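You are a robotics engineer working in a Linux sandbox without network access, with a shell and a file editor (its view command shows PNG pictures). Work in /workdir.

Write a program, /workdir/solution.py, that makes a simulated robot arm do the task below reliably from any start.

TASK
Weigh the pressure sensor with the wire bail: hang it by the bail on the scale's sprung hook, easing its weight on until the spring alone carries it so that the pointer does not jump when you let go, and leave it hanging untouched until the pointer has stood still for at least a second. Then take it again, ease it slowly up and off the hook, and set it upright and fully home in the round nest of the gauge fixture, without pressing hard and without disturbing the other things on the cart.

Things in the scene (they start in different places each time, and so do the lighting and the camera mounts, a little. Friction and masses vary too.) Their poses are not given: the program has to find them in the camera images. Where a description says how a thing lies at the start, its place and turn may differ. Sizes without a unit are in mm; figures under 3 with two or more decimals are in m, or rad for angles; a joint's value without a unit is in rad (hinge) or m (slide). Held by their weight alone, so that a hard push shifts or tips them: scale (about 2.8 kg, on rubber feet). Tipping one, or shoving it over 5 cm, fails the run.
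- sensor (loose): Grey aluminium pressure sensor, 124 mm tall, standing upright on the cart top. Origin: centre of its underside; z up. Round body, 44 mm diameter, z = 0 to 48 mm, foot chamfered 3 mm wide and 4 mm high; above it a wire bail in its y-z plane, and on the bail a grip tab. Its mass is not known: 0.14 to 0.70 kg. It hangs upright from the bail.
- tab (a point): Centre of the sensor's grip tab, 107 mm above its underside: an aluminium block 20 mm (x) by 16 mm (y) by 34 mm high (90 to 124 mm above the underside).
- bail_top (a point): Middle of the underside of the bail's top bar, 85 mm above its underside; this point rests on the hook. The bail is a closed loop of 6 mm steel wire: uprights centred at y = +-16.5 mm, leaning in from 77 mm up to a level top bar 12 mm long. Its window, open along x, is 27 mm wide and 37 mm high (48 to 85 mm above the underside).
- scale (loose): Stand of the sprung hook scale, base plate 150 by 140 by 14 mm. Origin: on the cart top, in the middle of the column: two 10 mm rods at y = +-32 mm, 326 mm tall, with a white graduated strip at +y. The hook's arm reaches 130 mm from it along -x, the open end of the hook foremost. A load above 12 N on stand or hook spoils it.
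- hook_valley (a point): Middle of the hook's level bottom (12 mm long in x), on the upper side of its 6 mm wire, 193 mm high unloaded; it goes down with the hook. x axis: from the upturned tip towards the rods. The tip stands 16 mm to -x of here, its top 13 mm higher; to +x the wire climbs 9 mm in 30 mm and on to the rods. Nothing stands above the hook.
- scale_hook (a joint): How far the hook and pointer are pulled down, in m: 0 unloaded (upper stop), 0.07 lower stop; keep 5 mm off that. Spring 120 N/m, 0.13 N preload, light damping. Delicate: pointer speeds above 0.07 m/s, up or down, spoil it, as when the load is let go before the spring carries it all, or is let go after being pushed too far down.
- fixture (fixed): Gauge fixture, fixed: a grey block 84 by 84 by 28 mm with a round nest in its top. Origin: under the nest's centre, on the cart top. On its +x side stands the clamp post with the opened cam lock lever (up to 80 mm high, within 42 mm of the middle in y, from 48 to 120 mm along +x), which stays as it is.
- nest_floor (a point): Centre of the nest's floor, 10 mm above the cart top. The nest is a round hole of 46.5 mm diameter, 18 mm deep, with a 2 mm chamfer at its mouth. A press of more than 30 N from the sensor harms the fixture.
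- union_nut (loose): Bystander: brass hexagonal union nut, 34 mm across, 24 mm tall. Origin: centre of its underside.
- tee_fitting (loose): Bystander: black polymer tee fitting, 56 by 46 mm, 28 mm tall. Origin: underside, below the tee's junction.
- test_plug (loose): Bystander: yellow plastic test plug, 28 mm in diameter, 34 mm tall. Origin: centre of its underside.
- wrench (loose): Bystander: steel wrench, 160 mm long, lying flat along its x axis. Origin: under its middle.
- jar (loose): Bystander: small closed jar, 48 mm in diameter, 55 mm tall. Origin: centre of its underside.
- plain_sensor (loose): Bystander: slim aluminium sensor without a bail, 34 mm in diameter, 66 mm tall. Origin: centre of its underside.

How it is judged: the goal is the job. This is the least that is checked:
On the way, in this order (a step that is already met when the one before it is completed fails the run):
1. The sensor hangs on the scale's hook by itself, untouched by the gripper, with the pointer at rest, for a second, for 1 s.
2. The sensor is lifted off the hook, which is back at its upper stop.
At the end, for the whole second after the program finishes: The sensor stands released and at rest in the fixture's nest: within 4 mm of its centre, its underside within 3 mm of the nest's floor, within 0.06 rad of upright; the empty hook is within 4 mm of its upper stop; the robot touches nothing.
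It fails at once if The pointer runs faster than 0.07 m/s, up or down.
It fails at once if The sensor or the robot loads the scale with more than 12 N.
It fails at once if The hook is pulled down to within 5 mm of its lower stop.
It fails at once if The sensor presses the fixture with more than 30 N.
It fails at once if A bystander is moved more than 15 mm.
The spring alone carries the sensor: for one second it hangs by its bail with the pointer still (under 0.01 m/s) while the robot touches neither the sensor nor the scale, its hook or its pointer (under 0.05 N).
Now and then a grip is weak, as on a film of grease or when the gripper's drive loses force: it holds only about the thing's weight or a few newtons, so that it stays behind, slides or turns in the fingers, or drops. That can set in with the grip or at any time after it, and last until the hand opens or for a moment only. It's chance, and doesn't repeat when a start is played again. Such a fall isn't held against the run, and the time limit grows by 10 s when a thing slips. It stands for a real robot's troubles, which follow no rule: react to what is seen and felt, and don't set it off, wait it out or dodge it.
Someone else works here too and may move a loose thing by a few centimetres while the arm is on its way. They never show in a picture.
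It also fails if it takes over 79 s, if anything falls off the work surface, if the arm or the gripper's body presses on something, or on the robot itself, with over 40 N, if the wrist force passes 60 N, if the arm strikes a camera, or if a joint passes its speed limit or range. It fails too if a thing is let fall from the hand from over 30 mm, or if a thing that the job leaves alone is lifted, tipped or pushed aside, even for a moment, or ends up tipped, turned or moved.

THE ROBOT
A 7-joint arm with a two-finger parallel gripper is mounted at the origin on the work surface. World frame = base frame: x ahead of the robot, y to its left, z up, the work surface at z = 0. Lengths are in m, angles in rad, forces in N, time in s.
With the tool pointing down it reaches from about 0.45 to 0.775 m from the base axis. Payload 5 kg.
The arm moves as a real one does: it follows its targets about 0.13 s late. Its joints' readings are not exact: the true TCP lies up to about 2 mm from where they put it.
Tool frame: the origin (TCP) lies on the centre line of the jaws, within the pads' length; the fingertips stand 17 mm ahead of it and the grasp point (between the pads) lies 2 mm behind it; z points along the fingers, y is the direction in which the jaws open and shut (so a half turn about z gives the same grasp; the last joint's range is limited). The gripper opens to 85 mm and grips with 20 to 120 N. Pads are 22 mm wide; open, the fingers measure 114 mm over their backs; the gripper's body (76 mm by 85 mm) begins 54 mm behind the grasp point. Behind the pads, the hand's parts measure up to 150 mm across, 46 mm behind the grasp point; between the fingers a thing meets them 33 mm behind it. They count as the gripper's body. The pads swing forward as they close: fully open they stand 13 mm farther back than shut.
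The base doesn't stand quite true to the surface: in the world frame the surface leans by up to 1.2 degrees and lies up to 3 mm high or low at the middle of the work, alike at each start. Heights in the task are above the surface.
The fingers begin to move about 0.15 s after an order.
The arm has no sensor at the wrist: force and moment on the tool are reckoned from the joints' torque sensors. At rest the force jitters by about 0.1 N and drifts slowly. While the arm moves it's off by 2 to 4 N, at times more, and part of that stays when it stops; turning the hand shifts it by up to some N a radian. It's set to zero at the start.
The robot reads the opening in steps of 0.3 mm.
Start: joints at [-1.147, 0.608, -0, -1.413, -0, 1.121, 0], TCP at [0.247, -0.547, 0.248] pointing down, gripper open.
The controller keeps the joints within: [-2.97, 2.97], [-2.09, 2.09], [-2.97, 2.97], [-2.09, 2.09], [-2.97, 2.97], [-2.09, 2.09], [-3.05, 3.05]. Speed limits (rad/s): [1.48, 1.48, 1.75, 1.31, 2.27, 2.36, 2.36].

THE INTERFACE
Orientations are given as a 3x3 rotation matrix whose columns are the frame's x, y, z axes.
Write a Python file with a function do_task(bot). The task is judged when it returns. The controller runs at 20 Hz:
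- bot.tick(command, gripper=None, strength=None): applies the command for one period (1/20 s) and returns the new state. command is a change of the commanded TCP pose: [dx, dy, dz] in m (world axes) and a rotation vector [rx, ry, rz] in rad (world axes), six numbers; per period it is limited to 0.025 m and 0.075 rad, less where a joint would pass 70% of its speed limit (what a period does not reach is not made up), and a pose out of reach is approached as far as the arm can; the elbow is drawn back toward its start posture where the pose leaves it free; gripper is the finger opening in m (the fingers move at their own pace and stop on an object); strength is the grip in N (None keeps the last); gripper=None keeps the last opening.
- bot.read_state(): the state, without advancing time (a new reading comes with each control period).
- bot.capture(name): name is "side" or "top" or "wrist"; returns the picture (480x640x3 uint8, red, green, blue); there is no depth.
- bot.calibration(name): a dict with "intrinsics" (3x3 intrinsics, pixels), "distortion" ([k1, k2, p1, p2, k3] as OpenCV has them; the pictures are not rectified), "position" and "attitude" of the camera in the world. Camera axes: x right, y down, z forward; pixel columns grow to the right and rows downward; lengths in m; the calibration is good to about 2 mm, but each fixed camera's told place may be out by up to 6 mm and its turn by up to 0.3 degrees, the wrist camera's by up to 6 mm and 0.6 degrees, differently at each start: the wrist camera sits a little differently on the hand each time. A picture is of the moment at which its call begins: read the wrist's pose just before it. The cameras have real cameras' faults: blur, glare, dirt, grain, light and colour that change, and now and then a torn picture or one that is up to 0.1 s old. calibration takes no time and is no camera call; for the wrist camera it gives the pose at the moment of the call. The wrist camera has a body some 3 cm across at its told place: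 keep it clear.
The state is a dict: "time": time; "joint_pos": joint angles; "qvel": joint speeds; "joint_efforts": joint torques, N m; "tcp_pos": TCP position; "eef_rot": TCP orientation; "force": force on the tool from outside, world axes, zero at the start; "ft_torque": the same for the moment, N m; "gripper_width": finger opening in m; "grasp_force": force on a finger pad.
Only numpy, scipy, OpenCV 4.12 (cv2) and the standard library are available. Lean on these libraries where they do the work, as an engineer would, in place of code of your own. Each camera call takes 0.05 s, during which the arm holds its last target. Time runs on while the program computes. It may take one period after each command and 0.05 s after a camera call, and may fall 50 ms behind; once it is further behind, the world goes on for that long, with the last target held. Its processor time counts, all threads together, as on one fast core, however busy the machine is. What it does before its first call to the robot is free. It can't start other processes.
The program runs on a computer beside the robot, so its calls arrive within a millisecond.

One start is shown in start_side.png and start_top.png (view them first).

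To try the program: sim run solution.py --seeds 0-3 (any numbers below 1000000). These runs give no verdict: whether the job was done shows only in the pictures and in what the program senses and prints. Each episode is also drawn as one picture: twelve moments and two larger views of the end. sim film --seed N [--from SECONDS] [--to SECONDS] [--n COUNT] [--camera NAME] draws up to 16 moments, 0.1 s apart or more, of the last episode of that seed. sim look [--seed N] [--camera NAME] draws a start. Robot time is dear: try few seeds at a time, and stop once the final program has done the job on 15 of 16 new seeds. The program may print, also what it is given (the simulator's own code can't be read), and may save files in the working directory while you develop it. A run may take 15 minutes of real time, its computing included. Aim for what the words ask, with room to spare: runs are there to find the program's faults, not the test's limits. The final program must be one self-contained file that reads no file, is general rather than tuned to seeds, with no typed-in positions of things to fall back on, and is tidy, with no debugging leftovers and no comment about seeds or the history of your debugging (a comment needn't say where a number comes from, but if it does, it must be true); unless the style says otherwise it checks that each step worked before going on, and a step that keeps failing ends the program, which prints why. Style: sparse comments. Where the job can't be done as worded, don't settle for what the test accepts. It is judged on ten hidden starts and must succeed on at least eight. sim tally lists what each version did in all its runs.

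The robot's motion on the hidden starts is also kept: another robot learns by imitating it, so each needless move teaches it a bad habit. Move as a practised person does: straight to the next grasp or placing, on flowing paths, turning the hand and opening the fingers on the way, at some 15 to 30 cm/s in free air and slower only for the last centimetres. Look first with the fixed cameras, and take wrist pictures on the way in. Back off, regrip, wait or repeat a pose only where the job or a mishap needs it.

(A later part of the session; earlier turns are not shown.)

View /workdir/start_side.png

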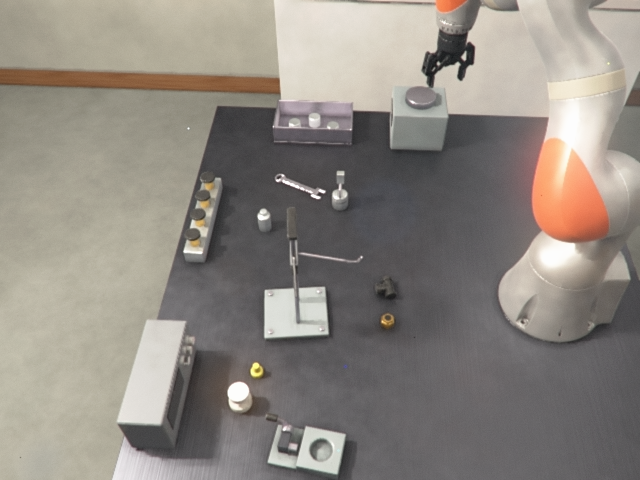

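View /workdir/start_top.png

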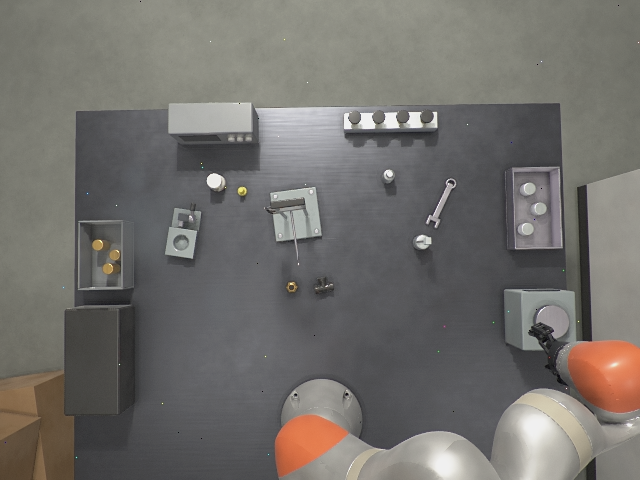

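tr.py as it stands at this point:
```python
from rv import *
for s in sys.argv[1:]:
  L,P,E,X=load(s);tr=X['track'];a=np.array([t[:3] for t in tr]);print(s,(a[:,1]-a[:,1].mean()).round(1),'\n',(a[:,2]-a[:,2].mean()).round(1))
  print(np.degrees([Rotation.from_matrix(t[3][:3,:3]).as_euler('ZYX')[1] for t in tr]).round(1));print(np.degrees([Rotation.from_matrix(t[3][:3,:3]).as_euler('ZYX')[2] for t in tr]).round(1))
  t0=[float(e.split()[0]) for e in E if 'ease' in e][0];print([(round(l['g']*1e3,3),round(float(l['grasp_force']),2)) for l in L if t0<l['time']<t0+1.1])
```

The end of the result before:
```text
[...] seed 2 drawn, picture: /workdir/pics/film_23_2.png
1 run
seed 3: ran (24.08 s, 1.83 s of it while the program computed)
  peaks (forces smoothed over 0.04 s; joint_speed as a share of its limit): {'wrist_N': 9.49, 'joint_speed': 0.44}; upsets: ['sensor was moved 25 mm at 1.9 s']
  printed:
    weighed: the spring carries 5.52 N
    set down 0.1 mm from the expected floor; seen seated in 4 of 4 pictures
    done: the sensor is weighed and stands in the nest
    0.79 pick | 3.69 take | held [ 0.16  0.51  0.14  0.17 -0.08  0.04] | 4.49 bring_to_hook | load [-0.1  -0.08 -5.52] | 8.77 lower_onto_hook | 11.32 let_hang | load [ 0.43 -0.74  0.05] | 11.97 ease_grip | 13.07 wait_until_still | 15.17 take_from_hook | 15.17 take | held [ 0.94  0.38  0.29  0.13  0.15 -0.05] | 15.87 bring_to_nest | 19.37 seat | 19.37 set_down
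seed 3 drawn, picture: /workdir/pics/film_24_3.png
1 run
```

```bash
cd /workdir; python3 rv.py 2 0 30 2.4 2.9 3.3 4.25 6.5 7.5 10 14 20.4 | grep -v '\]$' | cut -c1-150 | awk 'NR<45'; python3 tr.py 2 0 1 3| sed 's/np.float64//g' | cut -c1-420; cp pl.png pl2.png; cp z.png z2.png; python3 rv.py 3 0 30 2 2.5 3 6 6.5 7 7.5 8 8.5| sed -n 1,36p
```

View /workdir/z2.png

View /workdir/pl2.png

```text
1.95 [ 384.9 -397.7  217.8] SENSOR [ 492.  -276.8  107. ] 2.646 s0.40 0
2.15 [ 418.6 -361.8  211.1] SENSOR [ 492.3 -275.9  107. ] 2.724 s0.53 1
2.35 [ 452.7 -323.8  203.8] SENSOR [ 492.1 -275.9  107. ] 2.714 s0.40 1
2.55 [ 479.6 -291.5  185.3] SENSOR [ 508.3 -285.   107. ] 2.728 s0.42 0
2.75 [ 489.4 -279.2  161.4] SENSOR [ 508.2 -285.   107. ] 2.732 s0.46 1
2.95 [ 495.1 -277.8  153.1] SENSOR [ 508.1 -285.   107. ] 2.733 s0.44 1
3.15 [ 502.8 -281.9  137.5] SENSOR [ 508.1 -284.9  107. ] 2.742 s0.44 1
3.35 [ 505.9 -283.7  124.3] SENSOR [ 508.3 -284.9  107. ] 2.718 s0.43 1
4.45 [ 507.9 -284.8  111.6] held 0.33 [ 0.9 -0.5 -1.3 -0.7  0.6  1.2] SCALE_FRONT [577.6  68.1 193. ] -0.224 s0.00 0
4.65 [ 507.8 -284.8  127.9] held 0.34 [ 0.9 -0.5 -1.1 -0.7  0.4  1.2] SCALE_FRONT [577.6  68.1 193. ] -0.224 s0.00 0
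4.95 [ 508.  -280.1  180.2] held 0.31 [ 0.9 -0.6 -1.4 -0.7  0.3  1.3] SCALE_FRONT [577.6  68.1 193. ] -0.224 s0.00 0
5.25 [ 507.6 -224.6  209.3] held 0.30 [ 0.9 -0.6 -1.7 -0.7  0.2  1.3] SCALE_FRONT [577.6  68.1 193. ] -0.224 s0.00 0
5.55 [ 506.6 -142.8  220.5] held 0.28 [ 0.9 -0.6 -1.9 -0.7  0.3  1.3] SCALE_FRONT [577.6  68.1 193. ] -0.224 s0.18 0
5.88 [505.5 -86.2 227.1] held 0.29 [ 0.9 -0.6 -1.8 -0.7  0.3  1.3] SCALE_FRONT [577.6  68.1 193. ] -0.224 s0.14 0
6.19 [505.2 -32.2 233. ] held 0.29 [ 0.9 -0.6 -1.9 -0.7  0.2  1.3] SCALE_FRONT [577.6  68.1 193. ] -0.224 s0.12 0
6.50 [509.1   7.8 236.1] held 0.31 [ 0.9 -0.6 -1.8 -0.7  0.3  1.3] SCALE_FRONT [569.9  66.2 193. ] -0.235 s0.44 0
6.81 [515.4  35.5 237.3] held 0.32 [ 0.9 -0.6 -1.7 -0.8  0.3  1.3] SCALE_FRONT [569.3  64.5 193. ] -0.230 s0.59 1
7.14 [521.4  62.  237.8] held 0.31 [ 0.9 -0.6 -1.4 -0.7  0.4  1.3] SCALE_FRONT [568.7  64.4 193. ] -0.232 s0.63 1
7.24 [521.6  71.7 237.9] held 0.33 [ 0.9 -0.6 -1.4 -0.7  0.4  1.3] SCALE_FRONT [568.6  63.9 193. ] -0.231 s0.62 1
7.29 [521.5  73.9 238. ] held 0.35 [ 0.9 -0.6 -1.8 -0.7  0.3  1.4] SCALE_FRONT [568.6  63.5 193. ] -0.233 s0.58 1
7.34 [521.3  74.8 238.1] held 0.36 [ 0.9 -0.6 -1.5 -0.7  0.4  1.4] SCALE_FRONT [568.5  63.3 193. ] -0.230 s0.58 1
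7.39 [521.2  75.2 238.1] held 0.35 [ 0.9 -0.6 -1.5 -0.7  0.4  1.4] SCALE_FRONT [568.5  63.3 193. ] -0.234 s0.57 1
7.44 [521.2  75.4 238.1] held 0.35 [ 0.9 -0.6 -1.6 -0.7  0.4  1.4] SCALE_FRONT [568.5  63.3 193. ] -0.235 s0.58 1
7.49 [521.2  75.5 238.1] held 0.35 [ 0.9 -0.6 -1.6 -0.7  0.3  1.4] SCALE_FRONT [568.5  63.3 193. ] -0.235 s0.57 1
7.54 [521.2  75.6 238.1] held 0.35 [ 0.9 -0.6 -1.7 -0.7  0.4  1.4] SCALE_FRONT [568.5  63.4 193. ] -0.235 s0.58 1
7.59 [521.2  75.5 238.2] held 0.35 [ 0.9 -0.6 -1.6 -0.7  0.4  1.4] SCALE_FRONT [568.5  63.3 193. ] -0.233 s0.57 1
7.64 [521.2  75.5 238.2] held 0.35 [ 0.9 -0.5 -1.5 -0.7  0.4  1.5] SCALE_FRONT [568.5  63.3 193. ] -0.233 s0.57 1
7.69 [521.2  75.5 238.2] held 0.35 [ 0.9 -0.5 -1.6 -0.7  0.4  1.5] SCALE_FRONT [568.6  63.3 193. ] -0.234 s0.57 1
7.74 [521.2  75.5 238.2] held 0.34 [ 0.9 -0.5 -1.2 -0.7  0.5  1.5] SCALE_FRONT [568.6  63.3 193. ] -0.233 s0.57 1
7.79 [521.2  75.5 238.2] held 0.35 [ 0.9 -0.5 -1.3 -0.7  0.4  1.5] SCALE_FRONT [568.5  63.3 193. ] -0.233 s0.57 1
7.84 [521.2  75.5 238.1] held 0.35 [ 0.9 -0.5 -1.3 -0.7  0.5  1.5] SCALE_FRONT [568.5  63.3 193. ] -0.233 s0.57 1
16.84 [571.1  62.5 180.9] held 0.31 [ 0.9 -0.6 -1.3 -0.6  0.2  1.1] FIXTURE [418.5 188.   28. ] -0.247 s0.20 0
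17.04 [571.2  62.5 186.9] held 0.30 [ 0.9 -0.6 -1.3 -0.6  0.2  1.1] FIXTURE [418.5 188.   28. ] -0.247 s0.19 0
17.24 [571.2  62.5 193.7] held 0.31 [ 0.9 -0.6 -1.2 -0.6  0.2  1.1] FIXTURE [418.5 188.   28. ] -0.247 s0.17 0
17.44 [571.1  62.5 200.4] held 0.29 [ 0.9 -0.6 -1.4 -0.6  0.2  1.1] FIXTURE [418.5 188.   28. ] -0.247 s0.21 0
17.64 [571.1  62.5 207.2] held 0.30 [ 0.9 -0.6 -1.2 -0.6  0.2  1.1] FIXTURE [418.5 188.   28. ] -0.247 s0.22 0
17.84 [571.1  62.5 214. ] held 0.30 [ 0.9 -0.6 -1.2 -0.6  0.2  1.1] FIXTURE [418.5 188.   28. ] -0.247 s0.23 0
18.04 [571.   62.5 220.7] held 0.31 [ 0.9 -0.6 -1.3 -0.6  0.2  1.1] FIXTURE [418.5 188.   28. ] -0.247 s0.24 0
18.24 [570.8  62.5 228.7] held 0.29 [ 0.9 -0.6 -1.1 -0.6  0.3  1.1] FIXTURE [418.5 188.   28. ] -0.247 s0.24 0
18.44 [565.1  63.9 237.1] held 0.33 [ 0.9 -0.6 -1.2 -0.6  0.3  1.1] FIXTURE [475.5 167.1  28. ] -0.267 s0.27 0
18.64 [546.4  68.6 239.7] held 0.33 [ 0.9 -0.6 -1.5 -0.6  0.2  1.1] FIXTURE [474.5 166.8  28. ] -0.254 s0.29 1
18.84 [530.1  83.3 240.4] held 0.34 [ 1.  -0.6 -1.4 -0.6  0.1  1.2] FIXTURE [473.6 167.2  28. ] -0.252 s0.29 1
19.04 [523.6 114.8 236.9] held 0.33 [ 0.9 -0.6 -1.4 -0.6  0.2  1.2] FIXTURE [471.7 164.4  28. ] -0.246 s0.28 0
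19.24 [497.7 145.5 219.7] held 0.33 [ 0.9 -0.5 -1.1 -0.6  0.3  1.2] FIXTURE [408.8 183.4  28. ] -0.229 s0.61 0
1.99 [ 424.8 -423.4  217.6] SENSOR [ 571.4 -322.1  107. ] 1.137 s0.05 0
2.19 [ 464.3 -396.2  211.5] SENSOR [ 571.4 -322.1  107. ] 1.137 s-0.03 0
2.39 [ 504.6 -368.6  205.3] SENSOR [ 571.4 -322.1  107. ] 1.137 s-0.08 0
2.59 [ 543.4 -341.9  195.6] SENSOR [ 557.4 -291.3  107. ] 1.294 s0.44 0
2.79 [ 564.8 -326.7  172.5] SENSOR [ 557.7 -290.9  107. ] 1.260 s0.45 1
2.99 [ 568.4 -318.8  155.3] SENSOR [ 557.6 -290.9  107. ] 1.264 s0.45 1
3.19 [ 564.1 -306.9  141.8] SENSOR [ 557.4 -291.   107. ] 1.253 s0.46 1
3.39 [ 561.1 -299.5  129.6] SENSOR [ 557.2 -291.   107. ] 1.254 s0.45 1
3.59 [ 559.1 -294.7  119.1] SENSOR [ 557.1 -291.1  107. ] 1.252 s0.46 1
4.44 [ 557.3 -291.1  110.1] held 0.48 [ 0.2  0.5  0.1  0.2 -0.1  0. ]
4.64 [ 557.  -290.9  111.5] held 0.47 [ 0.2  0.5  0.2  0.2 -0.1  0. ] SCALE_FRONT [513.1 -23.4 193. ] -0.247 s0.00 0
4.84 [ 557.  -290.9  127.8] held 0.46 [ 0.1  0.5  0.2  0.2 -0.2  0. ] SCALE_FRONT [513.1 -23.4 193. ] -0.247 s0.00 0
5.14 [ 555.9 -288.5  180.1] held 0.47 [ 0.1  0.5  0.3  0.2 -0.1  0. ] SCALE_FRONT [513.1 -23.4 193. ] -0.247 s0.00 0
5.44 [ 540.6 -260.8  207.5] held 0.44 [ 0.1  0.5  0.5  0.2 -0.   0. ] SCALE_FRONT [513.1 -23.4 193. ] -0.247 s0.00 0
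5.69 [ 523.1 -229.   214.5] held 0.43 [ 0.2  0.4  0.5  0.3 -0.   0. ] SCALE_FRONT [508.7 -35.3 193. ] -0.250 s0.30 0
6.03 [ 508.5 -202.7  219.2] held 0.45 [ 0.2  0.5  0.2  0.3 -0.2  0. ] SCALE_FRONT [509.1 -16.4 193. ] -0.252 s0.43 0
6.35 [ 494.  -177.5  223.5] held 0.45 [ 0.2  0.5  0.2  0.3 -0.3  0. ] SCALE_FRONT [508.6 -16.  193. ] -0.253 s0.45 1
6.67 [ 478.5 -150.9  227.7] held 0.44 [ 0.2  0.4  0.5  0.4 -0.2 -0. ] SCALE_FRONT [504.8 -16.1 193. ] -0.239 s0.36 0
6.98 [ 463.6 -122.7  231.8] held 0.40 [ 0.2  0.5  0.4  0.4 -0.3  0. ] SCALE_FRONT [506.  -16.2 193. ] -0.248 s0.39 1
7.18 [449.6 -96.9 235.7] held 0.41 [ 0.2  0.5  0.5  0.5 -0.3 -0. ] SCALE_FRONT [509.2 -19.2 193. ] -0.258 s0.48 0
7.50 [442.  -66.5 238.8] held 0.43 [ 0.2  0.5  0.6  0.4 -0.2 -0. ] SCALE_FRONT [509.8 -19.9 193. ] -0.256 s0.48 1
7.82 [447.7 -40.2 239.9] held 0.43 [ 0.2  0.6  0.5  0.5 -0.3 -0. ] SCALE_FRONT [510.1 -20.3 193. ] -0.248 s0.48 1
8.02 [457.7 -17.5 240.2] held 0.42 [ 0.2  0.6  0.6  0.5 -0.3 -0. ] SCALE_FRONT [509.8 -19.6 193. ] -0.258 s0.52 1
8.12 [461.2 -10.  240.3] held 0.43 [ 0.2  0.6  0.6  0.5 -0.3 -0. ] SCALE_FRONT [509.8 -19.8 193. ] -0.255 s0.55 1
8.17 [461.9  -8.5 240.4] held 0.43 [ 0.2  0.6  0.5  0.5 -0.4 -0. ] SCALE_FRONT [509.8 -19.2 193. ] -0.265 s0.57 1
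8.22 [462.3  -7.8 240.4] held 0.42 [ 0.2  0.6  0.5  0.4 -0.3 -0. ] SCALE_FRONT [509.9 -18.3 193. ] -0.258 s0.48 1
8.27 [462.4  -7.4 240.4] held 0.42 [ 0.2  0.6  0.5  0.5 -0.3 -0. ] SCALE_FRONT [509.6 -18.4 193. ] -0.250 s0.46 1
8.32 [462.5  -7.3 240.4] held 0.42 [ 0.2  0.6  0.6  0.5 -0.3 -0. ] SCALE_FRONT [509.5 -18.4 193. ] -0.249 s0.47 1
8.37 [462.5  -7.2 240.4] held 0.43 [ 0.2  0.6  0.6  0.4 -0.3 -0. ] SCALE_FRONT [509.5 -18.3 193. ] -0.249 s0.46 1
8.42 [462.5  -7.2 240.4] held 0.43 [ 0.2  0.6  0.6  0.5 -0.3 -0.1] SCALE_FRONT [509.5 -18.3 193. ] -0.249 s0.47 1
8.47 [462.6  -7.2 240.4] held 0.43 [ 0.2  0.6  0.6  0.4 -0.3 -0. ] SCALE_FRONT [509.4 -18.3 193. ] -0.250 s0.46 1
8.52 [462.6  -7.2 240.4] held 0.42 [ 0.2  0.6  0.6  0.4 -0.3 -0.1] SCALE_FRONT [509.5 -18.3 193. ] -0.249 s0.46 1
8.57 [462.6  -7.2 240.4] held 0.42 [ 0.2  0.6  0.5  0.4 -0.3 -0.1] SCALE_FRONT [509.6 -18.3 193. ] -0.251 s0.46 1
8.62 [462.6  -7.2 240.4] held 0.42 [ 0.2  0.6  0.6  0.4 -0.3 -0.1] SCALE_FRONT [509.5 -18.2 193. ] -0.252 s0.46 1
8.67 [462.6  -7.2 240.4] held 0.42 [ 0.2  0.6  0.6  0.4 -0.3 -0.1] SCALE_FRONT [509.5 -18.3 193. ] -0.251 s0.46 1
8.72 [462.6  -7.2 240.4] held 0.42 [ 0.2  0.6  0.5  0.4 -0.3 -0.1] SCALE_FRONT [509.6 -18.3 193. ] -0.251 s0.46 1
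Traceback (most recent call last):
  File "/workdir/tr.py", line 3, in <module>
    L,P,E,X=load(s);tr=X['track'];a=np.array([t[:3] for t in tr]);print(s,(a[:,1]-a[:,1].mean()).round(1),'\n',(a[:,2]-a[:,2].mean()).round(1))
                                                                                                                ~^^^^^
IndexError: index 2 is out of bounds for axis 1 with size 2
```

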